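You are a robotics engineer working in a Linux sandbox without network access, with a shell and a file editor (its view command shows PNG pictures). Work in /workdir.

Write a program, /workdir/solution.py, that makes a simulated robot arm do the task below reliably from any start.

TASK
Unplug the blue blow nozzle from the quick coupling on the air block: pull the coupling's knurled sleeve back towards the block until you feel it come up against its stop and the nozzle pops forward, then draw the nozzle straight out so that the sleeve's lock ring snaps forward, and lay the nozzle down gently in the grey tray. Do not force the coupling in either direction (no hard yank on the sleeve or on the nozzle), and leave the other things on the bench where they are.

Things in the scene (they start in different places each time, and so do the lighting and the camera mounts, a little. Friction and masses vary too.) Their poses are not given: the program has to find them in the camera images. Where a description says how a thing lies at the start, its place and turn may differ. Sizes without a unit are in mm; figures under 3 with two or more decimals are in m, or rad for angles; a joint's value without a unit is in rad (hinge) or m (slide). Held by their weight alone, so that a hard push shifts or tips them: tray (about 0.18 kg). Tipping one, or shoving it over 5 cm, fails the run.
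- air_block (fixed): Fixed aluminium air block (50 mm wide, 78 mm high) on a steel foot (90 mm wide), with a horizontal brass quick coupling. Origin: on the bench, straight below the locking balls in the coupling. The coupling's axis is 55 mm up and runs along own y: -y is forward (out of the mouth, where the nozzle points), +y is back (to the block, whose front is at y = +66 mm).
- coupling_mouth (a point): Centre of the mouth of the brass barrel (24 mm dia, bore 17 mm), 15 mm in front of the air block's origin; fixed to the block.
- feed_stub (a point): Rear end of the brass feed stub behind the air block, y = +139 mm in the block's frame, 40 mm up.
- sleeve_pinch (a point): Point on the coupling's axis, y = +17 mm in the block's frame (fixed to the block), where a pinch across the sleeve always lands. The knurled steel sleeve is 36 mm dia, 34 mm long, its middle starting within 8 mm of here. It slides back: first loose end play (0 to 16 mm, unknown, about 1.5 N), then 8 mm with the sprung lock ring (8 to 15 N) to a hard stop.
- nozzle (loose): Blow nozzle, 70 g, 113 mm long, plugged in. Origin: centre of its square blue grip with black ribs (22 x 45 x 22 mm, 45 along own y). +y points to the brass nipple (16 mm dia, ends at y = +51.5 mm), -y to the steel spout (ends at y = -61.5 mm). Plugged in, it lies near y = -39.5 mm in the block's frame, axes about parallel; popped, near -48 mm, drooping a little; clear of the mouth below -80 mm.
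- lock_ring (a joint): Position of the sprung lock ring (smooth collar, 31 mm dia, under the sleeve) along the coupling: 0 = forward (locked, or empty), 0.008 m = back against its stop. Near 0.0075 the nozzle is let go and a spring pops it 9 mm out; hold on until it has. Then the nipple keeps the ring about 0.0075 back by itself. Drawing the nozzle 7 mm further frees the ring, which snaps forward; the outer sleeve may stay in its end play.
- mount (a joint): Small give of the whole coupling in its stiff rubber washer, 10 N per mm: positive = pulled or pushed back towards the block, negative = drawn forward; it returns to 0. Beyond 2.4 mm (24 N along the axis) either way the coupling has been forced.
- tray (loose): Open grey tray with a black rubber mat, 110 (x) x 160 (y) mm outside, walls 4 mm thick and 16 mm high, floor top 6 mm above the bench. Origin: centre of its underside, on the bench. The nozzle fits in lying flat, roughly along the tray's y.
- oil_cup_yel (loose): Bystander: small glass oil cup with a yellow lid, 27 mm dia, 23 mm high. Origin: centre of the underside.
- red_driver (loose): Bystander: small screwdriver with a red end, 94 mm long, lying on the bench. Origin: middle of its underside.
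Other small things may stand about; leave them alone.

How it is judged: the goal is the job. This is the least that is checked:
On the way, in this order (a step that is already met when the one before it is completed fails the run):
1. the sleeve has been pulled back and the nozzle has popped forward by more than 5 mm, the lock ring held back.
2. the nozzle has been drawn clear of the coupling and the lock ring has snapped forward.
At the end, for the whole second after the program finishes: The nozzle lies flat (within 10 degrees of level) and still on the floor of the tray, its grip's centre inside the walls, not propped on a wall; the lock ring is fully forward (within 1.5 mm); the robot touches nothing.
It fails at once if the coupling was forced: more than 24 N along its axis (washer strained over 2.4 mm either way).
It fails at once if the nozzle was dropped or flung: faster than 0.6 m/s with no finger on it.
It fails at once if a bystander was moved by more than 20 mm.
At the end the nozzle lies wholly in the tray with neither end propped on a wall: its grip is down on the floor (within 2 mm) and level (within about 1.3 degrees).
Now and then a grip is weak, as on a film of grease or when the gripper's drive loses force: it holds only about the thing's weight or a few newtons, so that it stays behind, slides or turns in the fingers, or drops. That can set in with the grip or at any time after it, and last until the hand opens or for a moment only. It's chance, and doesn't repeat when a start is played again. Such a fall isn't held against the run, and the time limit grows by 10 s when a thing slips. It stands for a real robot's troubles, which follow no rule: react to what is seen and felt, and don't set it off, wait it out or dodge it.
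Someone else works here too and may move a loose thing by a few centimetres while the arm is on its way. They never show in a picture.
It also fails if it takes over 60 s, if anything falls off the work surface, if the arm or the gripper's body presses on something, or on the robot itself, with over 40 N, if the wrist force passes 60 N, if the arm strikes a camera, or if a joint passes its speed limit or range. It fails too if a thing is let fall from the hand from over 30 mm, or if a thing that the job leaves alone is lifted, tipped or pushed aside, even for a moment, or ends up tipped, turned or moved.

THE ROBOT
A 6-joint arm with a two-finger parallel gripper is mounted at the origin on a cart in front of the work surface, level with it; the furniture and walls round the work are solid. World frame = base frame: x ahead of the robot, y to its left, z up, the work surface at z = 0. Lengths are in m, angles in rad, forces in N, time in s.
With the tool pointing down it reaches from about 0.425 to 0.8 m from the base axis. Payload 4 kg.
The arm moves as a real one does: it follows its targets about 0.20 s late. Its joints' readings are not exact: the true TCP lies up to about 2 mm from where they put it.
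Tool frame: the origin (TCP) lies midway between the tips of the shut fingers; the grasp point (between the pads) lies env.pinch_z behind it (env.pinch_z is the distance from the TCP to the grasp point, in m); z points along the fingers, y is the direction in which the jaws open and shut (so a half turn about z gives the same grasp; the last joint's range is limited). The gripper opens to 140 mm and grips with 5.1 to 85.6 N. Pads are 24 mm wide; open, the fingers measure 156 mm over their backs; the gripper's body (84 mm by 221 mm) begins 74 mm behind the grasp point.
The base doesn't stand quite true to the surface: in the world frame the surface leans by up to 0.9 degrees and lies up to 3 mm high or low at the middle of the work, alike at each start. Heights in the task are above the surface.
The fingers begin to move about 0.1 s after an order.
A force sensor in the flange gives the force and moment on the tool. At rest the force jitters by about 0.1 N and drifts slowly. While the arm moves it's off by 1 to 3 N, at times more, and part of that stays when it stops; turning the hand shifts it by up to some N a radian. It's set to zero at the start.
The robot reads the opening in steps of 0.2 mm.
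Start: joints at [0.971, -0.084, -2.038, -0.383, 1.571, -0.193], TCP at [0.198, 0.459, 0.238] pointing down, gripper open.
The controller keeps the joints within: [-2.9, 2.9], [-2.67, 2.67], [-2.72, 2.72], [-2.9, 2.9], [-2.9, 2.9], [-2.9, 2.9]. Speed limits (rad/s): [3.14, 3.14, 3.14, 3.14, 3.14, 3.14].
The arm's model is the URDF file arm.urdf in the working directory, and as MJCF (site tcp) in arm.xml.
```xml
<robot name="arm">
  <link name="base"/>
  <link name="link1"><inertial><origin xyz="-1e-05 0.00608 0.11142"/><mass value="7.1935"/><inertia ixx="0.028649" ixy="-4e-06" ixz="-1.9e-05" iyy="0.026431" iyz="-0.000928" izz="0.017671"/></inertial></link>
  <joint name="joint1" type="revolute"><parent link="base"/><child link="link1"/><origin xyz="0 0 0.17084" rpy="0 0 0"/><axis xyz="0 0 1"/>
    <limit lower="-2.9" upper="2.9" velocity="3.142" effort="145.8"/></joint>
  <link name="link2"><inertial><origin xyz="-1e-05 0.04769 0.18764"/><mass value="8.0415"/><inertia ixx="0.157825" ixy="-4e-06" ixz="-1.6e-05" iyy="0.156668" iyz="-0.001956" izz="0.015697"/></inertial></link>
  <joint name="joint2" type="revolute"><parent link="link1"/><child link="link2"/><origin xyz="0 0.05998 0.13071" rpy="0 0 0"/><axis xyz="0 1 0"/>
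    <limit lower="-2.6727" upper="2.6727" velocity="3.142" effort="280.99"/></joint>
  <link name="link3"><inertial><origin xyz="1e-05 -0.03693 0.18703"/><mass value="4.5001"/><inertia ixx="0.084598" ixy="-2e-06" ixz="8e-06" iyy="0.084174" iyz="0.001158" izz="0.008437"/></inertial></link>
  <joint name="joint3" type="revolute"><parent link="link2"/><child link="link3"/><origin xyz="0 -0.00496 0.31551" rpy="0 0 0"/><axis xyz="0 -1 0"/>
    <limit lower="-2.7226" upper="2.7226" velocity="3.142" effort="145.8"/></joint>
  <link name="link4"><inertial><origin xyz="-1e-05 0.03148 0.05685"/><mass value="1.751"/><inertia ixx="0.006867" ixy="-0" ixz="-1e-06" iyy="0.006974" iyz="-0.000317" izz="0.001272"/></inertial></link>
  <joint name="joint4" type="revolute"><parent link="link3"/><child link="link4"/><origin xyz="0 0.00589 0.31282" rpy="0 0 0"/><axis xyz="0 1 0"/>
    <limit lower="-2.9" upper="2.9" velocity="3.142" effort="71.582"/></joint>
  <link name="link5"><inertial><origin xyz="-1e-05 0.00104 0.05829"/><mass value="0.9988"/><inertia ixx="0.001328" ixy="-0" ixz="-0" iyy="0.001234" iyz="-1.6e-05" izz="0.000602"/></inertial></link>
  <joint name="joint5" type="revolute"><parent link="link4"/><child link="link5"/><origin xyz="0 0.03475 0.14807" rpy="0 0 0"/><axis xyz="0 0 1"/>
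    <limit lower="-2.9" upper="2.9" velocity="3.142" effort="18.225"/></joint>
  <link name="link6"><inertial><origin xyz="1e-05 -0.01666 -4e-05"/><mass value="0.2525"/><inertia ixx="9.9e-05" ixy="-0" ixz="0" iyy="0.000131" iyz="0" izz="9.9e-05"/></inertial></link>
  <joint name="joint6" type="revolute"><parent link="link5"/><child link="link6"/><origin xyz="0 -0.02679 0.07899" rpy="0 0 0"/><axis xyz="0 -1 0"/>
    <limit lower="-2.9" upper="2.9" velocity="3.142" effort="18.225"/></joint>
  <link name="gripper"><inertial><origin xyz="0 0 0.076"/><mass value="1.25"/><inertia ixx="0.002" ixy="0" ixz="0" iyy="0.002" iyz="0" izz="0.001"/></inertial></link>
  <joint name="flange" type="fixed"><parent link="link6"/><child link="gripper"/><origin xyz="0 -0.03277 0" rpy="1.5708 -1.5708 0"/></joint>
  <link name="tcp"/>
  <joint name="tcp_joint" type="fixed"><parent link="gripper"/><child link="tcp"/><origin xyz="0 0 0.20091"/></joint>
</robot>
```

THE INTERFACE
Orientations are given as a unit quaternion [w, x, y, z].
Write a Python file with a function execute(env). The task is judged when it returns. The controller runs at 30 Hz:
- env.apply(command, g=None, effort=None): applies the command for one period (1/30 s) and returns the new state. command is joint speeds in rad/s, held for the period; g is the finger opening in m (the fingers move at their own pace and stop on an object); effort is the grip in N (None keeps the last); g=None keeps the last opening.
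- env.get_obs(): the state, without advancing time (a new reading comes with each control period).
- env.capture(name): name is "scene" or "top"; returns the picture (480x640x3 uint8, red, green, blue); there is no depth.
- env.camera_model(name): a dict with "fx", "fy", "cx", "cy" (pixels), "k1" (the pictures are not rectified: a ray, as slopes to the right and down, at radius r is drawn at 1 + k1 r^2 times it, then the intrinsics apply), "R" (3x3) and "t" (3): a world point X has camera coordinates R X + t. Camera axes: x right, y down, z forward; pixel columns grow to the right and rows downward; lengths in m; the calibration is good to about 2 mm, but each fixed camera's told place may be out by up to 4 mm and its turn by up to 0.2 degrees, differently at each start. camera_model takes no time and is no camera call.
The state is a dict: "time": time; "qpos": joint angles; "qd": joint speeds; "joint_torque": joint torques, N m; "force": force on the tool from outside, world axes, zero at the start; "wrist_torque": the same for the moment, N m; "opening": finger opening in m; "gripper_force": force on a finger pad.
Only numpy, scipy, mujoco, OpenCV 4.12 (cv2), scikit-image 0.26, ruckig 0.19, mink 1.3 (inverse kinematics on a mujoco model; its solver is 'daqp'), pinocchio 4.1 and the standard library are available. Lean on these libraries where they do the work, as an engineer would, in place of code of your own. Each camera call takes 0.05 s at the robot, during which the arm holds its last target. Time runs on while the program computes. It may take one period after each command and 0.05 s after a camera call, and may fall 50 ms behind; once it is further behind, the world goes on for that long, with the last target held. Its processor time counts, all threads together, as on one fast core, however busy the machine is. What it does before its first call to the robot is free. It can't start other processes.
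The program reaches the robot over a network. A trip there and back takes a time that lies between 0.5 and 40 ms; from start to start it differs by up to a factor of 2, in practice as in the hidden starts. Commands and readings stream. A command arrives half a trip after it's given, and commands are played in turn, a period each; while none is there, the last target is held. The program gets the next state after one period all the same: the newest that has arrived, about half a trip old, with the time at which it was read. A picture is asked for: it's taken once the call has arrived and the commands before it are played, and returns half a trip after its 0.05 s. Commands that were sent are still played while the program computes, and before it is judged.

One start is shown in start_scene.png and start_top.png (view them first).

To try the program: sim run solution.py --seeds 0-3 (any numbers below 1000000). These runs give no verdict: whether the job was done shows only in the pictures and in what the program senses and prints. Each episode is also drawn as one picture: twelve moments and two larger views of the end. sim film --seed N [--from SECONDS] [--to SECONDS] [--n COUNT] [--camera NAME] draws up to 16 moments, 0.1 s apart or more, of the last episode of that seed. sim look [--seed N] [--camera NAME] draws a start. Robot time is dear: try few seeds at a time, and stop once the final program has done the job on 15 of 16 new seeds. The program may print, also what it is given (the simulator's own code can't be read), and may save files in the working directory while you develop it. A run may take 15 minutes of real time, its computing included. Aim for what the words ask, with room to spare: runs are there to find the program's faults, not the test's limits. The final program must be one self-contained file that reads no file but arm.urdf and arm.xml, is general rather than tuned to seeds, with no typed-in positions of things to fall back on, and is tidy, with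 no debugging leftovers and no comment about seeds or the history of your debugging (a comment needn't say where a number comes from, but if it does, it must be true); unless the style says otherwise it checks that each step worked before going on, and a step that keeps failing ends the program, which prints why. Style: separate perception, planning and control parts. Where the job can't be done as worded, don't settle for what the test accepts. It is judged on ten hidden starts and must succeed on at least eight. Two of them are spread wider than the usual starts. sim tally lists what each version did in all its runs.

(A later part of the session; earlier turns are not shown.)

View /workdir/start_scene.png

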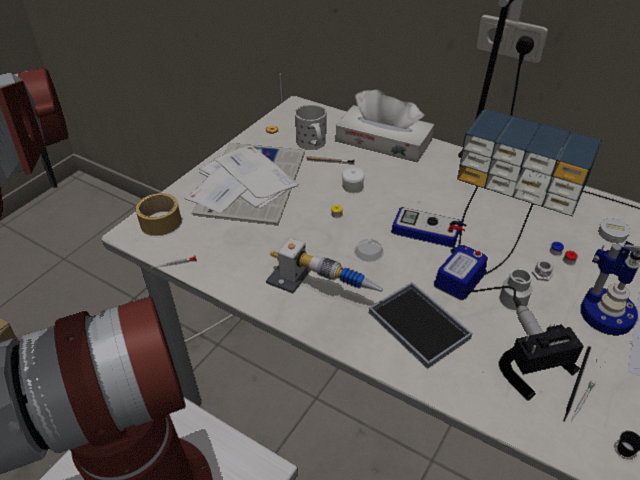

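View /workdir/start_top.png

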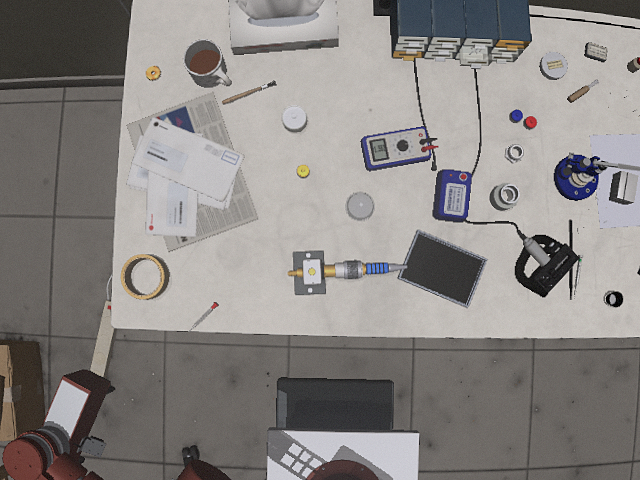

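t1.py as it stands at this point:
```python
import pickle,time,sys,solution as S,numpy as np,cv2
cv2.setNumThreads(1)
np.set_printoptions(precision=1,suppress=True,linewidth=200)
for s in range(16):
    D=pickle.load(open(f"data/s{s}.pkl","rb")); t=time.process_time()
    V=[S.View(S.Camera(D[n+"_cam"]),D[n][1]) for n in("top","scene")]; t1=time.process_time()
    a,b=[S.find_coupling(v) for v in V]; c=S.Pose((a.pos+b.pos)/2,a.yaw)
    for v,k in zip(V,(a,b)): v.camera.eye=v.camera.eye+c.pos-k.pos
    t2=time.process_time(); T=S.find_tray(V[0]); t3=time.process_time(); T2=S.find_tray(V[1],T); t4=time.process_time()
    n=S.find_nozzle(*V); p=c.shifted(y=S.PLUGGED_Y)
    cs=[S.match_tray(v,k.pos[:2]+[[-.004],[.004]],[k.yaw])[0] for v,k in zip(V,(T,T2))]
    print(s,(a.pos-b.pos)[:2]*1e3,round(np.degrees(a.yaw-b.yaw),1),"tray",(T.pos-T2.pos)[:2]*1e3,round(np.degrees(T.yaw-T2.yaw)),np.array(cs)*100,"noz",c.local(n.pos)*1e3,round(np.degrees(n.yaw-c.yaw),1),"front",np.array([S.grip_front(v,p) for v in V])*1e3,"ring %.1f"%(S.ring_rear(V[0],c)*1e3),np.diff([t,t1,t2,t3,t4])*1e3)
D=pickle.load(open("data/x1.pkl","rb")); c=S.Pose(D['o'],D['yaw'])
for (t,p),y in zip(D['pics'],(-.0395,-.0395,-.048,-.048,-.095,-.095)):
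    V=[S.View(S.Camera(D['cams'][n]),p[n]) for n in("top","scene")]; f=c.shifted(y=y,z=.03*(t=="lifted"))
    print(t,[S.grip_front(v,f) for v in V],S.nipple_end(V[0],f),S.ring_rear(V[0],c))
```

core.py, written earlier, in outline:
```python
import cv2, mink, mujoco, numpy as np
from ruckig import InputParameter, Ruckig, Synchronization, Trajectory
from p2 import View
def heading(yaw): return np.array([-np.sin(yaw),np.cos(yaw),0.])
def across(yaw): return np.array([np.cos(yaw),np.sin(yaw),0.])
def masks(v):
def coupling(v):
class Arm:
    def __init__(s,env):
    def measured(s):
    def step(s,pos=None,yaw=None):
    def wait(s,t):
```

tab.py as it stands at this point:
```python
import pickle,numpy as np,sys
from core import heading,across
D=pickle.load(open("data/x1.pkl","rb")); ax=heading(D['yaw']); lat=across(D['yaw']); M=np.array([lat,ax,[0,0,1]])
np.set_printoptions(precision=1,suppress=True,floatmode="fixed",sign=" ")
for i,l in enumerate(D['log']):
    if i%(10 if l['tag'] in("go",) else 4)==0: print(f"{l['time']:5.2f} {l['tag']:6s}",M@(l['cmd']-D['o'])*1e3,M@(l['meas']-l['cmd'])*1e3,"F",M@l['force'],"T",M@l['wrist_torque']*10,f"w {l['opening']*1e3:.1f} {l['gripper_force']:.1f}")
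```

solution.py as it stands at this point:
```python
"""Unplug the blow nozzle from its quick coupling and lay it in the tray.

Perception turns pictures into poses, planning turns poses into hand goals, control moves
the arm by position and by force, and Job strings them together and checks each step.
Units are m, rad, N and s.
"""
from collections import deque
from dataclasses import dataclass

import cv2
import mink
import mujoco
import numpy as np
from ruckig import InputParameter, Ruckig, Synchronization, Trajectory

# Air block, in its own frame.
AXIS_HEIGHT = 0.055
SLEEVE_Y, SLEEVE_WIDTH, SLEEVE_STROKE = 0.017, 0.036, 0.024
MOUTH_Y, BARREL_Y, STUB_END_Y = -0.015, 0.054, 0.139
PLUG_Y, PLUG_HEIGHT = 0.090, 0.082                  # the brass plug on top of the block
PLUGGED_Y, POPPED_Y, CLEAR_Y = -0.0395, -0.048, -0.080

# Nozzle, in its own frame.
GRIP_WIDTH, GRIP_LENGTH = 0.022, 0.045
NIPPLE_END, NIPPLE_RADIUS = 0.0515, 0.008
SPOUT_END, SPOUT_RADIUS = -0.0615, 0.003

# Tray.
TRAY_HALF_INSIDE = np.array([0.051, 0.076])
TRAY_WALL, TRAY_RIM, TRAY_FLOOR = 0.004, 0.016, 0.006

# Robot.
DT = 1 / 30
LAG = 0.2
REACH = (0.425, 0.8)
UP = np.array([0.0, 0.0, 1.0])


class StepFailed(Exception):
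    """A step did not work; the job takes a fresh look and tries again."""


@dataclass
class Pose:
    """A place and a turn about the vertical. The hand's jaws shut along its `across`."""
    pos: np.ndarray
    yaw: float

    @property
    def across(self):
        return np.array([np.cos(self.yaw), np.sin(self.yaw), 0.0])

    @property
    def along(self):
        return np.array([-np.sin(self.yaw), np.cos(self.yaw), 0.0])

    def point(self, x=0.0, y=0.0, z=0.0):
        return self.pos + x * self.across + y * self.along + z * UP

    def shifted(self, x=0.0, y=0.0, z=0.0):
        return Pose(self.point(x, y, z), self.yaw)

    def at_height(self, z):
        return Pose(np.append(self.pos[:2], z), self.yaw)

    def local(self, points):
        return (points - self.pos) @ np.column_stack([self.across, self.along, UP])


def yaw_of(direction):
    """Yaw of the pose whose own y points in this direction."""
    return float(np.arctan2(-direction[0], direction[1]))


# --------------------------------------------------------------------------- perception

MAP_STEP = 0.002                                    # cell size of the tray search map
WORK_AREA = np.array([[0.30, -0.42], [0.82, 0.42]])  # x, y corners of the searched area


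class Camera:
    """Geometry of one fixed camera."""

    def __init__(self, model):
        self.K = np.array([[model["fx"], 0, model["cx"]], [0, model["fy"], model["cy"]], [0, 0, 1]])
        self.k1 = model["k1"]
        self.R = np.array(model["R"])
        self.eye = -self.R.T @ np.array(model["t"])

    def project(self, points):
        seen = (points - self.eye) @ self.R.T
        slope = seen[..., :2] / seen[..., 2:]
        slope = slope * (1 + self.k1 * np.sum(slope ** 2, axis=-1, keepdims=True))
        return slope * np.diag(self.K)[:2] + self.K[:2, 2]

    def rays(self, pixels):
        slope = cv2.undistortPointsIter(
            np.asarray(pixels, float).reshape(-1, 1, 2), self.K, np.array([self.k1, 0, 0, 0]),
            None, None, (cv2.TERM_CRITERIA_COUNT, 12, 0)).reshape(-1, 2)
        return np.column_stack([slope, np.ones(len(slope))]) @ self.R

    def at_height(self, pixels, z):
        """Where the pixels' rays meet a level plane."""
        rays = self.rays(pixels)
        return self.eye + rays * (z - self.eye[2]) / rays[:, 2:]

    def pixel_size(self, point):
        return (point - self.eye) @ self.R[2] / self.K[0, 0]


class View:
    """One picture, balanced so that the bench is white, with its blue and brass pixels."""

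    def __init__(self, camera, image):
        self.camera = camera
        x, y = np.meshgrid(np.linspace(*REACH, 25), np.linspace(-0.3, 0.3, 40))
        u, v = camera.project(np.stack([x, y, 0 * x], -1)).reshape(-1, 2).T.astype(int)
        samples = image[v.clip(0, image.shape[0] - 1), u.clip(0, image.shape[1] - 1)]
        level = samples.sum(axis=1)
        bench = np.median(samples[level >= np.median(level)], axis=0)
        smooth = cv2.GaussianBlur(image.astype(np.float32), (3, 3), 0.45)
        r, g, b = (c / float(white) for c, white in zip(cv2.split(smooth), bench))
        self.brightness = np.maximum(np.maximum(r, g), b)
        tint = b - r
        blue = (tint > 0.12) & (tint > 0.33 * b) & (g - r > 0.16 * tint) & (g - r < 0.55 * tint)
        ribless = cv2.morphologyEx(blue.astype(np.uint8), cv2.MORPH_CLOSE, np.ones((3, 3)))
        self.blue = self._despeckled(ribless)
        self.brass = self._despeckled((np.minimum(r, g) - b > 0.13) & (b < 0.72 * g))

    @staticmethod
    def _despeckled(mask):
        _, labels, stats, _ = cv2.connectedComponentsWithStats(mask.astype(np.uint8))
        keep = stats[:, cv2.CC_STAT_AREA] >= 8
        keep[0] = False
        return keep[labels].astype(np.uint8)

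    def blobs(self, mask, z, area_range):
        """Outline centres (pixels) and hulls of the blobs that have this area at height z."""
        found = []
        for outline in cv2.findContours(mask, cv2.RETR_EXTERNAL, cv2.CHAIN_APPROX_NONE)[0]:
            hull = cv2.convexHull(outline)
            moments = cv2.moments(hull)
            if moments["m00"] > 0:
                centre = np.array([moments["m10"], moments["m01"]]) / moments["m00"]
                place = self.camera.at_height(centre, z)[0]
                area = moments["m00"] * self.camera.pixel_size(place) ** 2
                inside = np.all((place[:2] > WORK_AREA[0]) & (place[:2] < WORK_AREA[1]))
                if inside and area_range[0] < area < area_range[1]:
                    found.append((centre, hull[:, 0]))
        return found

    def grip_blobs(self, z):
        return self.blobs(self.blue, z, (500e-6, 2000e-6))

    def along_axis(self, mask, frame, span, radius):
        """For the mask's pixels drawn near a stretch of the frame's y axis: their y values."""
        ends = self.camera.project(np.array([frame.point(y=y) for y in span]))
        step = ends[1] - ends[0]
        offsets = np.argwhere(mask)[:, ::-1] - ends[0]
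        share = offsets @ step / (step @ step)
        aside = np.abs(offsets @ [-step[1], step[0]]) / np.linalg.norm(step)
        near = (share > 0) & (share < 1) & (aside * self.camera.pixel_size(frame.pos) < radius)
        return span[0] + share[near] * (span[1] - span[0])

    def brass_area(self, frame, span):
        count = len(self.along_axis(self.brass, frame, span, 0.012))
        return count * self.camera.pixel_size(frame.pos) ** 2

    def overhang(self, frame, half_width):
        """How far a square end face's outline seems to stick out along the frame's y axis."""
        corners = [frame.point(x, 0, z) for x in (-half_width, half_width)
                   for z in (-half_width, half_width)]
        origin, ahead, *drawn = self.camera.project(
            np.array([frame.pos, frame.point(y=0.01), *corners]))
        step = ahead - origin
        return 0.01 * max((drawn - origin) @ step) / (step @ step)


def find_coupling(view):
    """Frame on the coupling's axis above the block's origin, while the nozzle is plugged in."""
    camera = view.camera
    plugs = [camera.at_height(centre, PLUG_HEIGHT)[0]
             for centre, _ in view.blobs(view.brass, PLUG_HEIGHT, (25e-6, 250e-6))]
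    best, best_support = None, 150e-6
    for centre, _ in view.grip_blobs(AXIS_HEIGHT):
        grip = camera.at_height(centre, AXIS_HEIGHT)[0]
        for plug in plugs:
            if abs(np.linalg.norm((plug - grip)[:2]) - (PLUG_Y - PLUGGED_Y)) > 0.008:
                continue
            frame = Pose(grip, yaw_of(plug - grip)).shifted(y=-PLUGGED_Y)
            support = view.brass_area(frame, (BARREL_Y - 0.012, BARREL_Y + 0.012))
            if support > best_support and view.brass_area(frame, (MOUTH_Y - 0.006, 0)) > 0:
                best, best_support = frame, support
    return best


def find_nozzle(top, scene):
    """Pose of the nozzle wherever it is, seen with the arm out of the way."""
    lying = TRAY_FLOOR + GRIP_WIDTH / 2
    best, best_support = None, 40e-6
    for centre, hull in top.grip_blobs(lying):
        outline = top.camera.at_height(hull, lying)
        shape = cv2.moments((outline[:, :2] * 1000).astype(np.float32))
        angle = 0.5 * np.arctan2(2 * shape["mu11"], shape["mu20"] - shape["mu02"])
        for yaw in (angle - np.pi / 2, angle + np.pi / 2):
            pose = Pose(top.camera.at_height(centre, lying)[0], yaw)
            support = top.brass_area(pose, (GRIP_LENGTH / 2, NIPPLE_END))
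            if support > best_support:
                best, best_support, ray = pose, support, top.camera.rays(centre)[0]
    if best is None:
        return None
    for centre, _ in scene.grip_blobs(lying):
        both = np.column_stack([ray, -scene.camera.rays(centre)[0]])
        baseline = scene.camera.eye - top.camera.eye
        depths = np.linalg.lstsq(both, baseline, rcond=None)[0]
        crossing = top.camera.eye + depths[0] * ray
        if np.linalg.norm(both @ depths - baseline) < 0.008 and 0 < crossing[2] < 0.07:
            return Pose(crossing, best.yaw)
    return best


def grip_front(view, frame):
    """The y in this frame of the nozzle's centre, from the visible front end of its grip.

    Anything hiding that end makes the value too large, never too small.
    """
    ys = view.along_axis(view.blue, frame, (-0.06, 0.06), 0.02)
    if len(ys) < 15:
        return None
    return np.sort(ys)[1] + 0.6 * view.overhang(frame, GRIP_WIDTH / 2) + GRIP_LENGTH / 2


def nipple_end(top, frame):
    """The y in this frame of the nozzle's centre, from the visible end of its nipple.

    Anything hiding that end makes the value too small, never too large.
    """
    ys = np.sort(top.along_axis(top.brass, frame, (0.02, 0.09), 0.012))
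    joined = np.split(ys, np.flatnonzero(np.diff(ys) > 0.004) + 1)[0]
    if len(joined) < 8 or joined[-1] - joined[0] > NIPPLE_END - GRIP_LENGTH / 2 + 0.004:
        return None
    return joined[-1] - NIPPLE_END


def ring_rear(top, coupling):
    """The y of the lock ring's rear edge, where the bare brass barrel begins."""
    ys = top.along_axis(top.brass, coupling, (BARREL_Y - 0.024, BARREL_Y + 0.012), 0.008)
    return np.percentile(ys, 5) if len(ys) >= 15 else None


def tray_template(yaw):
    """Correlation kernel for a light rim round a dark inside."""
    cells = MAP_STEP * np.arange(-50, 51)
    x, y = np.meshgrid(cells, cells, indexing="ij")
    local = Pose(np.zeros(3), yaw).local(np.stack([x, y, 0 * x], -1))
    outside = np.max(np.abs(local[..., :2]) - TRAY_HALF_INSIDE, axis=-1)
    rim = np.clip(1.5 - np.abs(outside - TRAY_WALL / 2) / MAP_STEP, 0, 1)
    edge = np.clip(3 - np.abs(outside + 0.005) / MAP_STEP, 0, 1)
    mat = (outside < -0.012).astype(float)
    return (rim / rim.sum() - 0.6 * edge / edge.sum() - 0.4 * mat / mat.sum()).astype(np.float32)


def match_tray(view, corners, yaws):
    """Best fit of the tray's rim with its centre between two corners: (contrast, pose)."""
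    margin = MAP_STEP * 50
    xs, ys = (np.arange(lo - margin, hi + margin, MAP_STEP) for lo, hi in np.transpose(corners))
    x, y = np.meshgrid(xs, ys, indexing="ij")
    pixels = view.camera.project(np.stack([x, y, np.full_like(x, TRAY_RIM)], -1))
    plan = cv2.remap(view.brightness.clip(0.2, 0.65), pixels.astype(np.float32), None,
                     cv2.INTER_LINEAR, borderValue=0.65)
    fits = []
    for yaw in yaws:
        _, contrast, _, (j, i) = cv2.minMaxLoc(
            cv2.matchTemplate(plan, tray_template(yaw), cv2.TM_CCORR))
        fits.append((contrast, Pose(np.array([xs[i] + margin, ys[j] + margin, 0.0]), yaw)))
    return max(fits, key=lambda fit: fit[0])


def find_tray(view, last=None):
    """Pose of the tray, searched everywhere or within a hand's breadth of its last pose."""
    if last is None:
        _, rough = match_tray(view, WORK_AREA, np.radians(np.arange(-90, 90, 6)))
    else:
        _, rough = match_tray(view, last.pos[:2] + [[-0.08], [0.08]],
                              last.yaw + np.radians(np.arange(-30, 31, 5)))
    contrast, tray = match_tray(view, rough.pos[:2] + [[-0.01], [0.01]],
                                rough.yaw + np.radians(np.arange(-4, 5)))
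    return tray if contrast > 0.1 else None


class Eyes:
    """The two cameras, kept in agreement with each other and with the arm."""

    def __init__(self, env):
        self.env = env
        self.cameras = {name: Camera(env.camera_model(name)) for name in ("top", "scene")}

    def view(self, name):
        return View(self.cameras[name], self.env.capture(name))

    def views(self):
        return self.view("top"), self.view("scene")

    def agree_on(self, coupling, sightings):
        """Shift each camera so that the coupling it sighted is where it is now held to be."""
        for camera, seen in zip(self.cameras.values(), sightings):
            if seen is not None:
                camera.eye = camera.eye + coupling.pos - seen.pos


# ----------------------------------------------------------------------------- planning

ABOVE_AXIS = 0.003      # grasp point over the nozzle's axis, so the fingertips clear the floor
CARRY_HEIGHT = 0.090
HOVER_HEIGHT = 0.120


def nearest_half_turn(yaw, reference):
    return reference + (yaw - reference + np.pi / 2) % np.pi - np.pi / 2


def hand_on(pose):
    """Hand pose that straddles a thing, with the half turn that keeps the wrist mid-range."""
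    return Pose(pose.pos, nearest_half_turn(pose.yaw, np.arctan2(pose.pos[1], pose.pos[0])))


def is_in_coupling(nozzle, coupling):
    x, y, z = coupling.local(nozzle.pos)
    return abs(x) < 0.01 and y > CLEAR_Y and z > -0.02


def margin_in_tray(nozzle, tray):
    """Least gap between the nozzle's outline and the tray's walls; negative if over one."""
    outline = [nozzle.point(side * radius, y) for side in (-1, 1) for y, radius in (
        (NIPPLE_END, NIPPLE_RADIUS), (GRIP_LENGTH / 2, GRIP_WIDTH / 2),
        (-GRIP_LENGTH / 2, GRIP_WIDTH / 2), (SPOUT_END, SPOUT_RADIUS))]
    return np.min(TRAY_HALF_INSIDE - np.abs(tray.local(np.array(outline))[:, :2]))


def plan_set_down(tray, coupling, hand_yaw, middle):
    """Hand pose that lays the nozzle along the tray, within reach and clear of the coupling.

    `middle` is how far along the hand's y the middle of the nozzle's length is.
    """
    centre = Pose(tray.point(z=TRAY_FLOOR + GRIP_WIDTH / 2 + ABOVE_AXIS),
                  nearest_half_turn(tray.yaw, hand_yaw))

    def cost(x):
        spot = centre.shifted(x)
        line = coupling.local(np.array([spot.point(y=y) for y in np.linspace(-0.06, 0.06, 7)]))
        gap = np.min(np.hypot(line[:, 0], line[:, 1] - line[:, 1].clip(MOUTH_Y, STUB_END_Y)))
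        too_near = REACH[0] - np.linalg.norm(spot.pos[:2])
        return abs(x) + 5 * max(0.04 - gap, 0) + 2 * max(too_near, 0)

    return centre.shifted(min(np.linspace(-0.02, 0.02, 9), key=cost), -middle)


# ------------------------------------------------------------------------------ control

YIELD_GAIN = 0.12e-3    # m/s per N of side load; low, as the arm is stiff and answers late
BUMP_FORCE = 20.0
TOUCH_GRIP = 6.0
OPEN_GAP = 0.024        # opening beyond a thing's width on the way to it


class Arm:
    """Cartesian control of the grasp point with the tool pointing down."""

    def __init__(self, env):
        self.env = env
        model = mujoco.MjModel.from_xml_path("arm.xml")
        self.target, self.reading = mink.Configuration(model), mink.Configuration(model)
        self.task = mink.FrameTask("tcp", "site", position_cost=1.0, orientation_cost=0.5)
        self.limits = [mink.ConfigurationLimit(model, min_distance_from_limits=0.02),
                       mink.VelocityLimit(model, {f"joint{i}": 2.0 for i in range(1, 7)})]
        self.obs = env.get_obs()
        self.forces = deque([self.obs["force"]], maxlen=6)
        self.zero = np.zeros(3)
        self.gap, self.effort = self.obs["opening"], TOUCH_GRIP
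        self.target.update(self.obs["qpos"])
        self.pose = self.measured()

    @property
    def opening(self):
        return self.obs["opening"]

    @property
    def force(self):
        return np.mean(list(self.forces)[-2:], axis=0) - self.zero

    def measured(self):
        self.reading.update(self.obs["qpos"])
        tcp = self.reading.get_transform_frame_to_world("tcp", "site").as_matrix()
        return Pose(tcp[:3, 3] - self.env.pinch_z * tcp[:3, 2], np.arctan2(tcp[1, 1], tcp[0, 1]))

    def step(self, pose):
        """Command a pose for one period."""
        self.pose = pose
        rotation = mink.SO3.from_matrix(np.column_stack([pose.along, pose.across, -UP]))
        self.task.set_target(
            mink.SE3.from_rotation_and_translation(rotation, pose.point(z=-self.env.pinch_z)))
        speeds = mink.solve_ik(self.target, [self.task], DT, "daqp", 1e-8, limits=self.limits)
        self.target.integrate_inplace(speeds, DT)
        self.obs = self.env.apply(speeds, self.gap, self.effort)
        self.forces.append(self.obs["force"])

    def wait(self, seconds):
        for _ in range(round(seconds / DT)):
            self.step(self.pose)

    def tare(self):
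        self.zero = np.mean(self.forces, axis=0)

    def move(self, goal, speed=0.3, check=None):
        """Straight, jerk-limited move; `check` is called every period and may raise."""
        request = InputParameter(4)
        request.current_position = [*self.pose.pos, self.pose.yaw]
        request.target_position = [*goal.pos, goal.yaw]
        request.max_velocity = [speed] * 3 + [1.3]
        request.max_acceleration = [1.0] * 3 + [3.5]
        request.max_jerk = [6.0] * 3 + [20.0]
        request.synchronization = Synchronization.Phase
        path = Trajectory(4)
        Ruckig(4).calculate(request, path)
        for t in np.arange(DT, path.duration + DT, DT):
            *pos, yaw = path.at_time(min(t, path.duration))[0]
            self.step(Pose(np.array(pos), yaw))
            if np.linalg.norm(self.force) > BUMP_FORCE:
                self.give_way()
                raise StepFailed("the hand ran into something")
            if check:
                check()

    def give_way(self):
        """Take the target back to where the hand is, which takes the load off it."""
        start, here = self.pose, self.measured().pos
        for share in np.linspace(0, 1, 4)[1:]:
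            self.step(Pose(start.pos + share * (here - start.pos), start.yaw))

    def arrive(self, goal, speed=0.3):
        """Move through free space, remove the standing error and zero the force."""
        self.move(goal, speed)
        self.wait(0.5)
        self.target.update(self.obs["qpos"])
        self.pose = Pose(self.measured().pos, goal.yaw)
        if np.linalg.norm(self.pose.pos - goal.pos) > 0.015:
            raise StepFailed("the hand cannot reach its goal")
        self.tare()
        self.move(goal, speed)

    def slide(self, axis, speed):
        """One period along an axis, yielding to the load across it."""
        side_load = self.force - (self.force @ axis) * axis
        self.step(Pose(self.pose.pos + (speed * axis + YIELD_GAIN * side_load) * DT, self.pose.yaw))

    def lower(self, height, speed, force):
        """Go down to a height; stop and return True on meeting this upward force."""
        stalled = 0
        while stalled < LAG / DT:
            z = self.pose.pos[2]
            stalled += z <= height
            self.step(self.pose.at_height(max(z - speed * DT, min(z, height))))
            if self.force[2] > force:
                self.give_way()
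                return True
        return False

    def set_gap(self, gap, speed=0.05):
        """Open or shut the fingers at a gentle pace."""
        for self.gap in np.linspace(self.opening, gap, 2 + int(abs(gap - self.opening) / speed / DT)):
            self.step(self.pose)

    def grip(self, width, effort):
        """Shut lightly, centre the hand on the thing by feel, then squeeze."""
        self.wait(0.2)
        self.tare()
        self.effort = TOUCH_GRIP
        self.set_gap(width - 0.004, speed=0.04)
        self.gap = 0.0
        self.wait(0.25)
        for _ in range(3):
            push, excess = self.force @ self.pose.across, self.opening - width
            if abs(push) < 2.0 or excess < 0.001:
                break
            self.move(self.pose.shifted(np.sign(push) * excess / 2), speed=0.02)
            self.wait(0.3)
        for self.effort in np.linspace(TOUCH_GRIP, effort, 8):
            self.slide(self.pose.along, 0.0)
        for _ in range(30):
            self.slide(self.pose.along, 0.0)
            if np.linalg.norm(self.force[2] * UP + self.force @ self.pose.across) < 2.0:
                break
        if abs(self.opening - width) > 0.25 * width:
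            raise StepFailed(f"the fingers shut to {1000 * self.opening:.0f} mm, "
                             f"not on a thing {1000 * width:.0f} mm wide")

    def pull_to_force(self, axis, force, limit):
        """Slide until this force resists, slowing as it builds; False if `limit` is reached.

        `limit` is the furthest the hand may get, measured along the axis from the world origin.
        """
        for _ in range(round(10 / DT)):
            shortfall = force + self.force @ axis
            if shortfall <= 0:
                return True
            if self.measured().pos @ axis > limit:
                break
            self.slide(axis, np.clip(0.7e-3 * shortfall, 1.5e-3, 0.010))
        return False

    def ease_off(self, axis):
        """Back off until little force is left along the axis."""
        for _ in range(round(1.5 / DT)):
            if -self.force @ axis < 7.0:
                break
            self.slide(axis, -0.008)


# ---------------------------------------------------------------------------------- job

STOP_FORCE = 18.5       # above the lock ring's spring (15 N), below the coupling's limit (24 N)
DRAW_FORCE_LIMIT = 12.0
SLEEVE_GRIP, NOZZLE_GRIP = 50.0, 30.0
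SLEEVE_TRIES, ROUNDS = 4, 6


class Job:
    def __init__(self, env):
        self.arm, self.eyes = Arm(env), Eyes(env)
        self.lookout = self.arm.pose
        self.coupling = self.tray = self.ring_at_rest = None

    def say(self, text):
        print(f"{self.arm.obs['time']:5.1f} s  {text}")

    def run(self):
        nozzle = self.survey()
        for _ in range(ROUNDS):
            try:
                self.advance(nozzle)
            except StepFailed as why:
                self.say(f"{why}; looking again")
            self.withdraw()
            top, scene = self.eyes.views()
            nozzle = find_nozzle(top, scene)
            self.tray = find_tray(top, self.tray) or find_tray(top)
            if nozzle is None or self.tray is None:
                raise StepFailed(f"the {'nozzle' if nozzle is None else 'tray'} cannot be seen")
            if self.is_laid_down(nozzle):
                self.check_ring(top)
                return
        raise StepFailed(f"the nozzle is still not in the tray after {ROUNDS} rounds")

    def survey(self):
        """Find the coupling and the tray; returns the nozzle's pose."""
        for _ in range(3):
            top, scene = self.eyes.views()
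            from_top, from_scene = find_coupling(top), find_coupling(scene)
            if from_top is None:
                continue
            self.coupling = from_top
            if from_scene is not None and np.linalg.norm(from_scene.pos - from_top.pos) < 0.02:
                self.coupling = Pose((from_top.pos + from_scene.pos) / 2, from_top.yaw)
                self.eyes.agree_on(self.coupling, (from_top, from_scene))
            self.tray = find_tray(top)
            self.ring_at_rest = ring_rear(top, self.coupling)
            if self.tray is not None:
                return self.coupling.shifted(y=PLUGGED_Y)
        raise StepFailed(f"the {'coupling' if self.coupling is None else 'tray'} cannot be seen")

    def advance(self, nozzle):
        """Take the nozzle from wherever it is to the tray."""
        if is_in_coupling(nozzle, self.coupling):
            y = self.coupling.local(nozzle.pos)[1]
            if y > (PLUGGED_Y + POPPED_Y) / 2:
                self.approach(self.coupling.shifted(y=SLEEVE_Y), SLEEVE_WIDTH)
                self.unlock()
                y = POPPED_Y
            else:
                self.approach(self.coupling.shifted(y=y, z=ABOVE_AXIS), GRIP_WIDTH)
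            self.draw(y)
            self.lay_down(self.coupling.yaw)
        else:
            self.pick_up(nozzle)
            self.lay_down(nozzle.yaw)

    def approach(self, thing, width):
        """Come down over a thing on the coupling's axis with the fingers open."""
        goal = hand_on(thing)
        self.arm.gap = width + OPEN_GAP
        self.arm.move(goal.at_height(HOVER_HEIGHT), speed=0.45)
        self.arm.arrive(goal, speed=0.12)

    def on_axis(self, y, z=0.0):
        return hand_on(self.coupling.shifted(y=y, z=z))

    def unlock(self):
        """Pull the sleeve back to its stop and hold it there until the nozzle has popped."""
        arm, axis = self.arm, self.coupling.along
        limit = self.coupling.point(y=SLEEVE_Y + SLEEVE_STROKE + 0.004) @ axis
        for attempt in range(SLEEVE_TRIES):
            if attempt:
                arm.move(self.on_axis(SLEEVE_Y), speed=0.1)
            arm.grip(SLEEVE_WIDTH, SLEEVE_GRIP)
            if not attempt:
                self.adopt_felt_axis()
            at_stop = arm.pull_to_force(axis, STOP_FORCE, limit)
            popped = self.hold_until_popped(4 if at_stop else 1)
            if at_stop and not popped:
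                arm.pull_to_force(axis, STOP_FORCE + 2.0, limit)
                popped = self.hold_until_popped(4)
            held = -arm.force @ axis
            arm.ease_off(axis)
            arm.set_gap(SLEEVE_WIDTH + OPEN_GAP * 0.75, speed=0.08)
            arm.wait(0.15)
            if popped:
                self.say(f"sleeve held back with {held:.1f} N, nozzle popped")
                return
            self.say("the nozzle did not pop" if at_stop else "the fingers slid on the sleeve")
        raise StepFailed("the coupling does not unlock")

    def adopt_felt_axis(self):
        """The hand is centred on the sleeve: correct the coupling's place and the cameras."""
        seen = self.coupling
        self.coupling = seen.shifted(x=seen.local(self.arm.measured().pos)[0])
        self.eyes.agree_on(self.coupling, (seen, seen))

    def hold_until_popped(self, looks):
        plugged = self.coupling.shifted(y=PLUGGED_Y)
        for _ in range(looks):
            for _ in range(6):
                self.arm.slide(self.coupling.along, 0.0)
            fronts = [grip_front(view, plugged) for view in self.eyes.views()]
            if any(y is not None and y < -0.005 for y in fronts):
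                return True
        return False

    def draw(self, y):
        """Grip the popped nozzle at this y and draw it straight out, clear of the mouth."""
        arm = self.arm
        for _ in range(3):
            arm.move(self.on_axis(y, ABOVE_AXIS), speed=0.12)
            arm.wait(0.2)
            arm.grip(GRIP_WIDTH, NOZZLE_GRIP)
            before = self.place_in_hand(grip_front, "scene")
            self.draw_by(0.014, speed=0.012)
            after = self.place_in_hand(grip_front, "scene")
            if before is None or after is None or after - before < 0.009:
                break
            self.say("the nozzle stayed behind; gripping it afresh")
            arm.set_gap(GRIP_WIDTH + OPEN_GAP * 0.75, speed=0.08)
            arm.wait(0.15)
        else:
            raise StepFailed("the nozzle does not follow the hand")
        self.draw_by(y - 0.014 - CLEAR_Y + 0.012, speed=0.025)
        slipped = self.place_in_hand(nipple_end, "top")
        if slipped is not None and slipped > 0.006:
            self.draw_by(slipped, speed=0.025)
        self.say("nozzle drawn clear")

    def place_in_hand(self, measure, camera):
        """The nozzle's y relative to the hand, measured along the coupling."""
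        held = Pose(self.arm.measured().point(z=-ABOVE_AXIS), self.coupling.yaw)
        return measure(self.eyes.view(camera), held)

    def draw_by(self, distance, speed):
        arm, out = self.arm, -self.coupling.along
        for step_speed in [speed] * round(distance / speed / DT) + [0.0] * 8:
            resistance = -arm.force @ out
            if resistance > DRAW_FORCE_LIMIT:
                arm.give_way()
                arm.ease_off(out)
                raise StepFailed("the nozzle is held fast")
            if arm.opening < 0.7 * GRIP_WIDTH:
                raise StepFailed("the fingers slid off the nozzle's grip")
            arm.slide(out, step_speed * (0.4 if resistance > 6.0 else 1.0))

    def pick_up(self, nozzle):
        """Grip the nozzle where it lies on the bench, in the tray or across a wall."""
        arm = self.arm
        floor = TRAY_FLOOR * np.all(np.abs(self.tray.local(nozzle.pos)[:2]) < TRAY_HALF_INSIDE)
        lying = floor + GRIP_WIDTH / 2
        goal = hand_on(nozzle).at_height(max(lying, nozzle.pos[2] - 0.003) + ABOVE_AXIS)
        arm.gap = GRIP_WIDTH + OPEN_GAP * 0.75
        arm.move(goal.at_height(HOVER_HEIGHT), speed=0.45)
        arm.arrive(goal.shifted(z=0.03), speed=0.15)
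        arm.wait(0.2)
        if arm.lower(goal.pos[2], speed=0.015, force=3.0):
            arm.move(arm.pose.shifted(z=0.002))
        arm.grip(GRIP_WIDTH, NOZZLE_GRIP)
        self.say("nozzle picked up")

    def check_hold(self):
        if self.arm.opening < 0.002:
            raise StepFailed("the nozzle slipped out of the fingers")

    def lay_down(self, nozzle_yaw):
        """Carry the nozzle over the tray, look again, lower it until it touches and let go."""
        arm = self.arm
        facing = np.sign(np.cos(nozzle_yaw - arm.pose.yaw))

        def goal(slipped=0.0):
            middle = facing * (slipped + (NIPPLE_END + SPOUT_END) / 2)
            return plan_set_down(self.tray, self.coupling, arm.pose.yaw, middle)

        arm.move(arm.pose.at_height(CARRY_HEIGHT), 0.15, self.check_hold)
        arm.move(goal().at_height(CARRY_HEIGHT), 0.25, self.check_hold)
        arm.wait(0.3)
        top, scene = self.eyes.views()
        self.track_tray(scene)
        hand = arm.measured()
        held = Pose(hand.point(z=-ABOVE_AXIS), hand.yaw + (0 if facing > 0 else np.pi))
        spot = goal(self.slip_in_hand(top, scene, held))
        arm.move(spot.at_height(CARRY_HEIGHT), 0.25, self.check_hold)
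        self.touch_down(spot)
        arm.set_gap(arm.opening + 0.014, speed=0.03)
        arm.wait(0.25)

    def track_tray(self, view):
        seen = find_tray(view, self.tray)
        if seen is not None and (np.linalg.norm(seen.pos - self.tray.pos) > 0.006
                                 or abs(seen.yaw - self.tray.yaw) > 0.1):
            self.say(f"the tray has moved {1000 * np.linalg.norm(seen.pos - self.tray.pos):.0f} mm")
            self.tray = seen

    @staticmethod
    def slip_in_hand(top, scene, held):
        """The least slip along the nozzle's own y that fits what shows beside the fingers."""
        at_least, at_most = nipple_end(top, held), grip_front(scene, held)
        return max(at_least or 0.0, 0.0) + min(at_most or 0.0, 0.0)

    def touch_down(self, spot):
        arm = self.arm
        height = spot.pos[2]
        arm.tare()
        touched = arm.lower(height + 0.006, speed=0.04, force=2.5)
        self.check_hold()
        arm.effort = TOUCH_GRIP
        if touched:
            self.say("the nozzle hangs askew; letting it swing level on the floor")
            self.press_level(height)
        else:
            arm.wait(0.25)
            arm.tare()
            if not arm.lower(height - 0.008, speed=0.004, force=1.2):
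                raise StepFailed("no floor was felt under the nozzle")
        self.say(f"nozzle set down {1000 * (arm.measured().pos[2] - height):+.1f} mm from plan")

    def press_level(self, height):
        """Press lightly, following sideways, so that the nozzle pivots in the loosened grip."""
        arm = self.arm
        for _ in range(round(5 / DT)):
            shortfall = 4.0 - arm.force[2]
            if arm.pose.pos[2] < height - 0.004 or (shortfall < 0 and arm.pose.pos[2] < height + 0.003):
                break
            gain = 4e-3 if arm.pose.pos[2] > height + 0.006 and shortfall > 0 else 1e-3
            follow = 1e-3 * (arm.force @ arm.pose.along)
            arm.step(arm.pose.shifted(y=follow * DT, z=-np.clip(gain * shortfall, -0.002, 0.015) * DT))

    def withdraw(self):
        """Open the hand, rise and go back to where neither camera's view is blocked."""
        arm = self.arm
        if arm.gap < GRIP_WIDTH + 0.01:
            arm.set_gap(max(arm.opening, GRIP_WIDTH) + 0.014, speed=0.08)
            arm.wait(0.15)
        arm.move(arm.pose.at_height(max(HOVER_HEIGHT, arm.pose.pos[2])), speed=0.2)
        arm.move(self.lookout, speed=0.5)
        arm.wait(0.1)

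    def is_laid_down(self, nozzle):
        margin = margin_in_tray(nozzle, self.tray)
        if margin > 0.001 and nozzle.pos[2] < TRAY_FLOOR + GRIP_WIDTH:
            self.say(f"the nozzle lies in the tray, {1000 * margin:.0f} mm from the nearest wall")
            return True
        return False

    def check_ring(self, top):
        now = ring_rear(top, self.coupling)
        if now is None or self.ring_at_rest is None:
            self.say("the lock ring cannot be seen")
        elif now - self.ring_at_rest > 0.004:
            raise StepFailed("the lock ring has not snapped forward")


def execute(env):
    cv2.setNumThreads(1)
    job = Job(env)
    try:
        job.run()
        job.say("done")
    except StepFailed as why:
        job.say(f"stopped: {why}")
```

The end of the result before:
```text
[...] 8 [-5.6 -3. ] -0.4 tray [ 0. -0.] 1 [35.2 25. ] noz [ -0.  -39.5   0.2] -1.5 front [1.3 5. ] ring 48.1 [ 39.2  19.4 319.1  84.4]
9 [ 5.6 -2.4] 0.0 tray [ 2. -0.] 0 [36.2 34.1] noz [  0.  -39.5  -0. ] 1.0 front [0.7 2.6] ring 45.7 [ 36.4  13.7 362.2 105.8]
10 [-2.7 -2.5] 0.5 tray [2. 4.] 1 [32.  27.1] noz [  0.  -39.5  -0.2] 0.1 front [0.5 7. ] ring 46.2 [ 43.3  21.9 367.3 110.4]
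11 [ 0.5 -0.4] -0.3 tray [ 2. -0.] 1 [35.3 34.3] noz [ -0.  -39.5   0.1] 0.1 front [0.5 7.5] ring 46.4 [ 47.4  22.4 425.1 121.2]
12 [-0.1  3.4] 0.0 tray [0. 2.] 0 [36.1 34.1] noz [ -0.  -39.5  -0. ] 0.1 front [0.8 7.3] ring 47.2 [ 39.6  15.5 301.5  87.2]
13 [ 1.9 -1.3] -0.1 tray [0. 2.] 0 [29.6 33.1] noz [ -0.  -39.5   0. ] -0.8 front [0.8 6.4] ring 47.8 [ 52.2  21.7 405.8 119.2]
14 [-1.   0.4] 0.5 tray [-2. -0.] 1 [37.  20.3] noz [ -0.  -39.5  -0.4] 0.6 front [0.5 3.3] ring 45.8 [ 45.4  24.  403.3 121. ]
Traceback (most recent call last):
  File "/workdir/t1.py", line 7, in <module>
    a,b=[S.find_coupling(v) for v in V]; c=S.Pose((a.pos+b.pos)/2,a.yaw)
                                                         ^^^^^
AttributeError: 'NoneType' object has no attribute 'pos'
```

```bash
cd /workdir; python - <<'E'
import re
s=open("solution.py").read()
a=s.index("    def overhang"); b=s.index("def find_coupling")
s=s[:a].rstrip()+"\n\n\n"+s[b:]
s=s.replace(" + 0.6 * view.overhang(frame, GRIP_WIDTH / 2)","")
open("solution.py","w").write(s)
import pickle,solution as S,numpy as np,cv2
D=pickle.load(open(f"data/s15.pkl","rb"));o=[]
for n in("top","scene"):
    v=S.View(S.Camera(D[n+"_cam"]),D[n][1]); print(S.find_coupling(v))
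    u=v.camera.project(np.array([.585,.14,.055])).astype(int); im=D[n][1]; m=np.dstack([v.brass,0*v.blue,v.blue])*255
    sl=np.s_[u[1]-40:u[1]+40,u[0]-60:u[0]+60]; o.append(np.hstack([im[sl],m[sl]]))
    p=v.camera.project(np.array([.6114,.2135,.082])).astype(int); print(im[p[1],p[0]-3:p[0]+4])
cv2.imwrite("z.png",cv2.resize(np.vstack(o)[...,::-1],None,fx=6,fy=6,interpolation=0))
E
```

View /workdir/z.png

```text
Pose(pos=array([0.58272486, 0.12845258, 0.055     ]), yaw=-0.31869253699688116)
[[166 162 121]
 [196 187 101]
 [192 184 104]
 [196 192 113]
 [196 195 111]
 [194 196 111]
 [182 172  87]]
None
[[175 170 174]
 [176 168 173]
 [174 163 162]
 [178 153 118]
 [177 145  70]
 [176 146  68]
 [176 144  69]]
```

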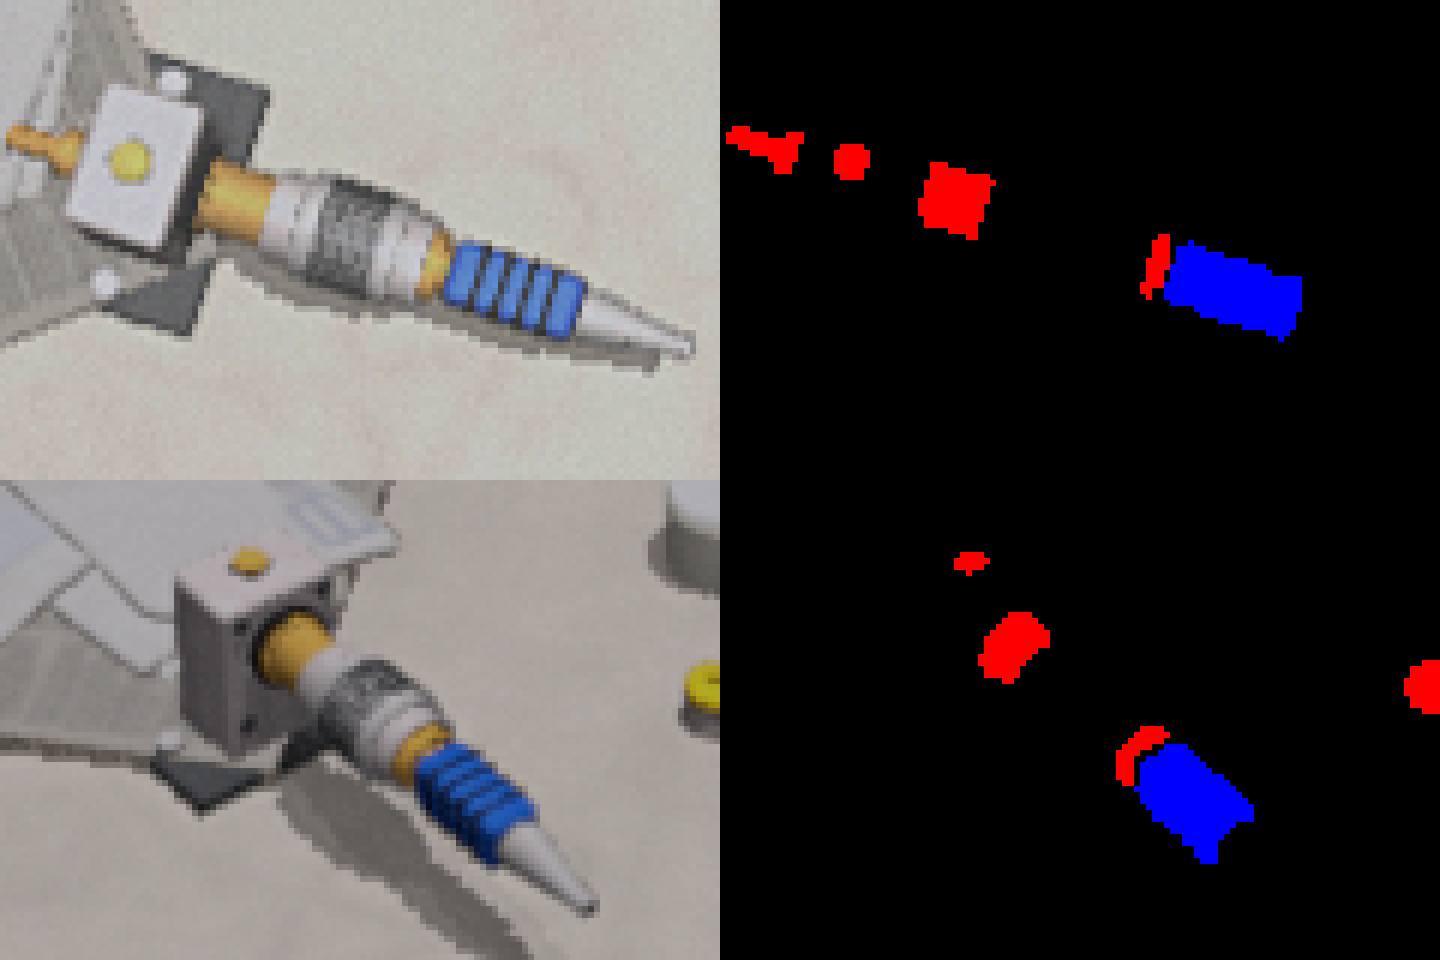

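```bash
cd /workdir; python - <<'E'
s=open("solution.py").read()
s=s.replace(" and view.brass_area(frame, (MOUTH_Y - 0.006, 0)) > 0:",":").replace("b < 0.72 * g","b < 0.78 * g").replace("CC_STAT_AREA] >= 8","CC_STAT_AREA] >= 6").replace("None, 40e-6","None, 25e-6")
open("solution.py","w").write(s)
E
python t1.py
cat > harness.py <<'E'
import sys,pickle,time,os,traceback; sys.path.insert(0,"/workdir")
import numpy as np, solution as S
class Env:
    """Logs everything; `fault(env,g,effort)` may override the gripper's orders."""
    def __init__(s,e,fault=None): s.e=e; s.log=[]; s.pics=[]; s.pinch_z=e.pinch_z; s.fault=fault; s.job=None
    def get_obs(s): return s.e.get_obs()
    def camera_model(s,n): return s.e.camera_model(n)
    def capture(s,n):
        im=s.e.capture(n); s.pics.append((s.job.arm.obs['time'],n,im,s.job.arm.measured().pos,s.stack())); return im
    def stack(s):
        f=sys._getframe(2); o=[]
        while f and f.f_code.co_name!="run": o.append(f.f_code.co_name); f=f.f_back
        return [n for n in o[::-1] if n not in("step","advance")]
    def apply(s,c,g=None,effort=None):
        st=s.stack()
        if s.fault: g,effort=s.fault(s,st,g,effort)
        o=s.e.apply(c,g,effort); a=s.job.arm
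        s.log.append(dict(o,cmd=a.pose.pos.copy(),meas=a.measured().pos,zero=a.zero,tag="/".join(st))); return o
def go(e,fault=None):
    S.cv2.setNumThreads(1); env=Env(e,fault); job=env.job=S.Job(env)
    try: job.run(); job.say("done")
    except S.StepFailed as w: job.say(f"stopped: {w}")
    finally:
        c=job.coupling; ax=c.along; L=env.log
        def pk(key,f): return round(max([f(l) for l in L if key in l['tag']] or [0]),1)
        print("coupling",c.pos.round(3),round(np.degrees(c.yaw)),"tray",job.tray.pos.round(3))
        print("axial pull",pk("unlock",lambda l:-l['force']@ax),"side",pk("unlock",lambda l:np.linalg.norm(l['force']-(l['force']@ax)*ax)),"draw",pk("draw",lambda l:abs(l['force']@ax)),"side",pk("draw",lambda l:np.linalg.norm(l['force']-(l['force']@ax)*ax)),"down",pk("lay_down",lambda l:np.linalg.norm(l['force'])))
        fn="data/r_%d_%d.pkl"%(time.time()*1000%1e8,os.getpid()); print(fn)
        pickle.dump(dict(log=L,pics=env.pics,o=c.pos,yaw=c.yaw,eyes={n:k.eye for n,k in job.eyes.cameras.items()},cams={n:e.camera_model(n) for n in("top","scene")}),open(fn,"wb"))
def execute(e): go(e)
E
cat > tab.py <<'E'
import pickle,numpy as np,sys
from core import heading,across
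D=pickle.load(open(sys.argv[1],"rb")); ax=heading(D['yaw']); lat=across(D['yaw']); M=np.array([lat,ax,[0,0,1]])
t0,t1,n=[float(a) for a in sys.argv[2:5]]
f=lambda v:" ".join("%6.1f"%a for a in v)
for i,l in enumerate(D['log']):
    if t0<=l['time']<=t1 and i%n==0: print(f"{l['time']:5.2f}",f(M@(l['meas']-D['o'])*1e3),"|",f(M@(l['cmd']-l['meas'])*1e3),"|F",f(M@(l['force']-l['zero'])),f"|w {l['opening']*1e3:.1f} {l['gripper_force']:.0f}",l['tag'])
E
sim run harness.py --seeds 1
```

```text
0 [ 3.4 -0.5] 0.5 tray [ 2. -0.] 1 [35.4 24. ] noz [  0.  -39.5  -0.2] 0.6 front [0.1 1.8] ring 46.1 [ 70.9  22.3 352.  117.8]
1 [-3.9  3.8] 0.5 tray [ 2. -0.] 0 [36.7 32.6] noz [  0.  -39.5  -0.3] -1.4 front [0.7 1.3] ring 48.3 [ 44.3  14.5 321.7 101.8]
2 [ 6.  -3.4] 0.7 tray [0. 2.] 0 [36.5 34. ] noz [  0.  -39.5  -0.2] -1.4 front [0.1 1.5] ring 46.7 [ 41.9  16.2 423.8 110. ]
3 [ 1.  -3.8] 0.8 tray [-2.  2.] 0 [32.3 31.1] noz [  0.  -39.5  -0.5] -3.4 front [0.8 2. ] ring 47.1 [ 49.9  18.8 445.7 124.9]
4 [-1.5 -1.9] -0.2 tray [0. 4.] -1 [35.4 29.3] noz [ -0.  -39.5   0.1] -0.5 front [0.8 0.6] ring 47.4 [ 50.6  16.2 367.4 100.6]
5 [-1.6 -1.9] 0.3 tray [-2.  2.] 0 [35.8 35.2] noz [  0.  -39.5  -0.1] -1.1 front [0.8 1.5] ring 47.4 [ 50.9  14.9 398.6 117.7]
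6 [-1.9 -5.5] 0.2 tray [2. 2.] 0 [27.  26.9] noz [  0.  -39.5  -0.1] 0.4 front [1.1 2.6] ring 47.2 [ 54.6  15.  445.9 105.1]
7 [ 2.9 -1.2] -0.1 tray [2. 2.] 1 [36.5 28.8] noz [ -0.  -39.5   0.1] -0.3 front [0.7 1.7] ring 47.7 [ 38.6  14.3 359.7 106.5]
8 [-5.8 -3. ] -0.1 tray [ 0. -0.] 1 [35.2 24.9] noz [ -0.  -39.5   0. ] -1.5 front [0.9 1.6] ring 48.1 [ 32.3   9.9 322.3 118.7]
9 [ 5.6 -2.4] -0.0 tray [ 2. -0.] 0 [36.2 34.1] noz [ -0.  -39.5   0. ] 1.0 front [0.  0.9] ring 45.7 [ 41.7  17.  415.9 110.7]
10 [-2.8 -2.4] 0.7 tray [2. 4.] 1 [32.  27.2] noz [  0.  -39.5  -0.3] 0.0 front [0.3 1.5] ring 46.2 [ 53.3  20.4 330.4  84.6]
11 [ 0.5 -0.4] -0.3 tray [ 2. -0.] 1 [35.3 34.3] noz [ -0.  -39.5   0.1] 0.1 front [0.4 1.4] ring 46.4 [ 45.1  23.7 381.1 113.1]
12 [-0.1  3.4] -0.0 tray [0. 2.] 0 [36.1 34.1] noz [  0.  -39.5   0. ] 0.1 front [0.6 1.3] ring 47.2 [ 51.8  19.4 333.4 107.8]
13 [ 1.8 -1.3] 0.2 tray [0. 2.] 0 [29.6 33. ] noz [  0.  -39.5  -0.1] -1.0 front [0.7 1.4] ring 47.4 [ 34.   15.2 337.3 103. ]
14 [-1.1  0.4] 0.7 tray [-2. -0.] 1 [37.  20.3] noz [ -0.  -39.5  -0.5] 0.5 front [0.1 1.4] ring 45.8 [ 44.7  17.8 410.6 119.6]
seed 1: ran (29.92 s, 0.06 s of it while the program computed)
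  peaks (forces smoothed over 0.04 s; joint_speed as a share of its limit): {'wrist_N': 18.75, 'joint_speed': 0.63}
  printed:
     13.0 s  sleeve held back with 18.7 N, nozzle popped
     18.8 s  nozzle drawn clear
     24.8 s  nozzle set down +2.5 mm from plan
     28.5 s  the nozzle lies in the tray, 18 mm from the nearest wall
     28.5 s  done
    coupling [0.501 0.177 0.055] 18 tray [ 0.436 -0.212  0.   ]
    axial pull 16.3 side 16.2 draw 7.2 side 5.5 down 5.8
    data/r_17772734_1503.pkl
seed 1 drawn, picture: /workdir/pics/film_19_1.png
1 run
Traceback (most recent call last):
  File "/workdir/t1.py", line 7, in <module>
    a,b=[S.find_coupling(v) for v in V]; c=S.Pose((a.pos+b.pos)/2,a.yaw)
                                                         ^^^^^
AttributeError: 'NoneType' object has no attribute 'pos'
```

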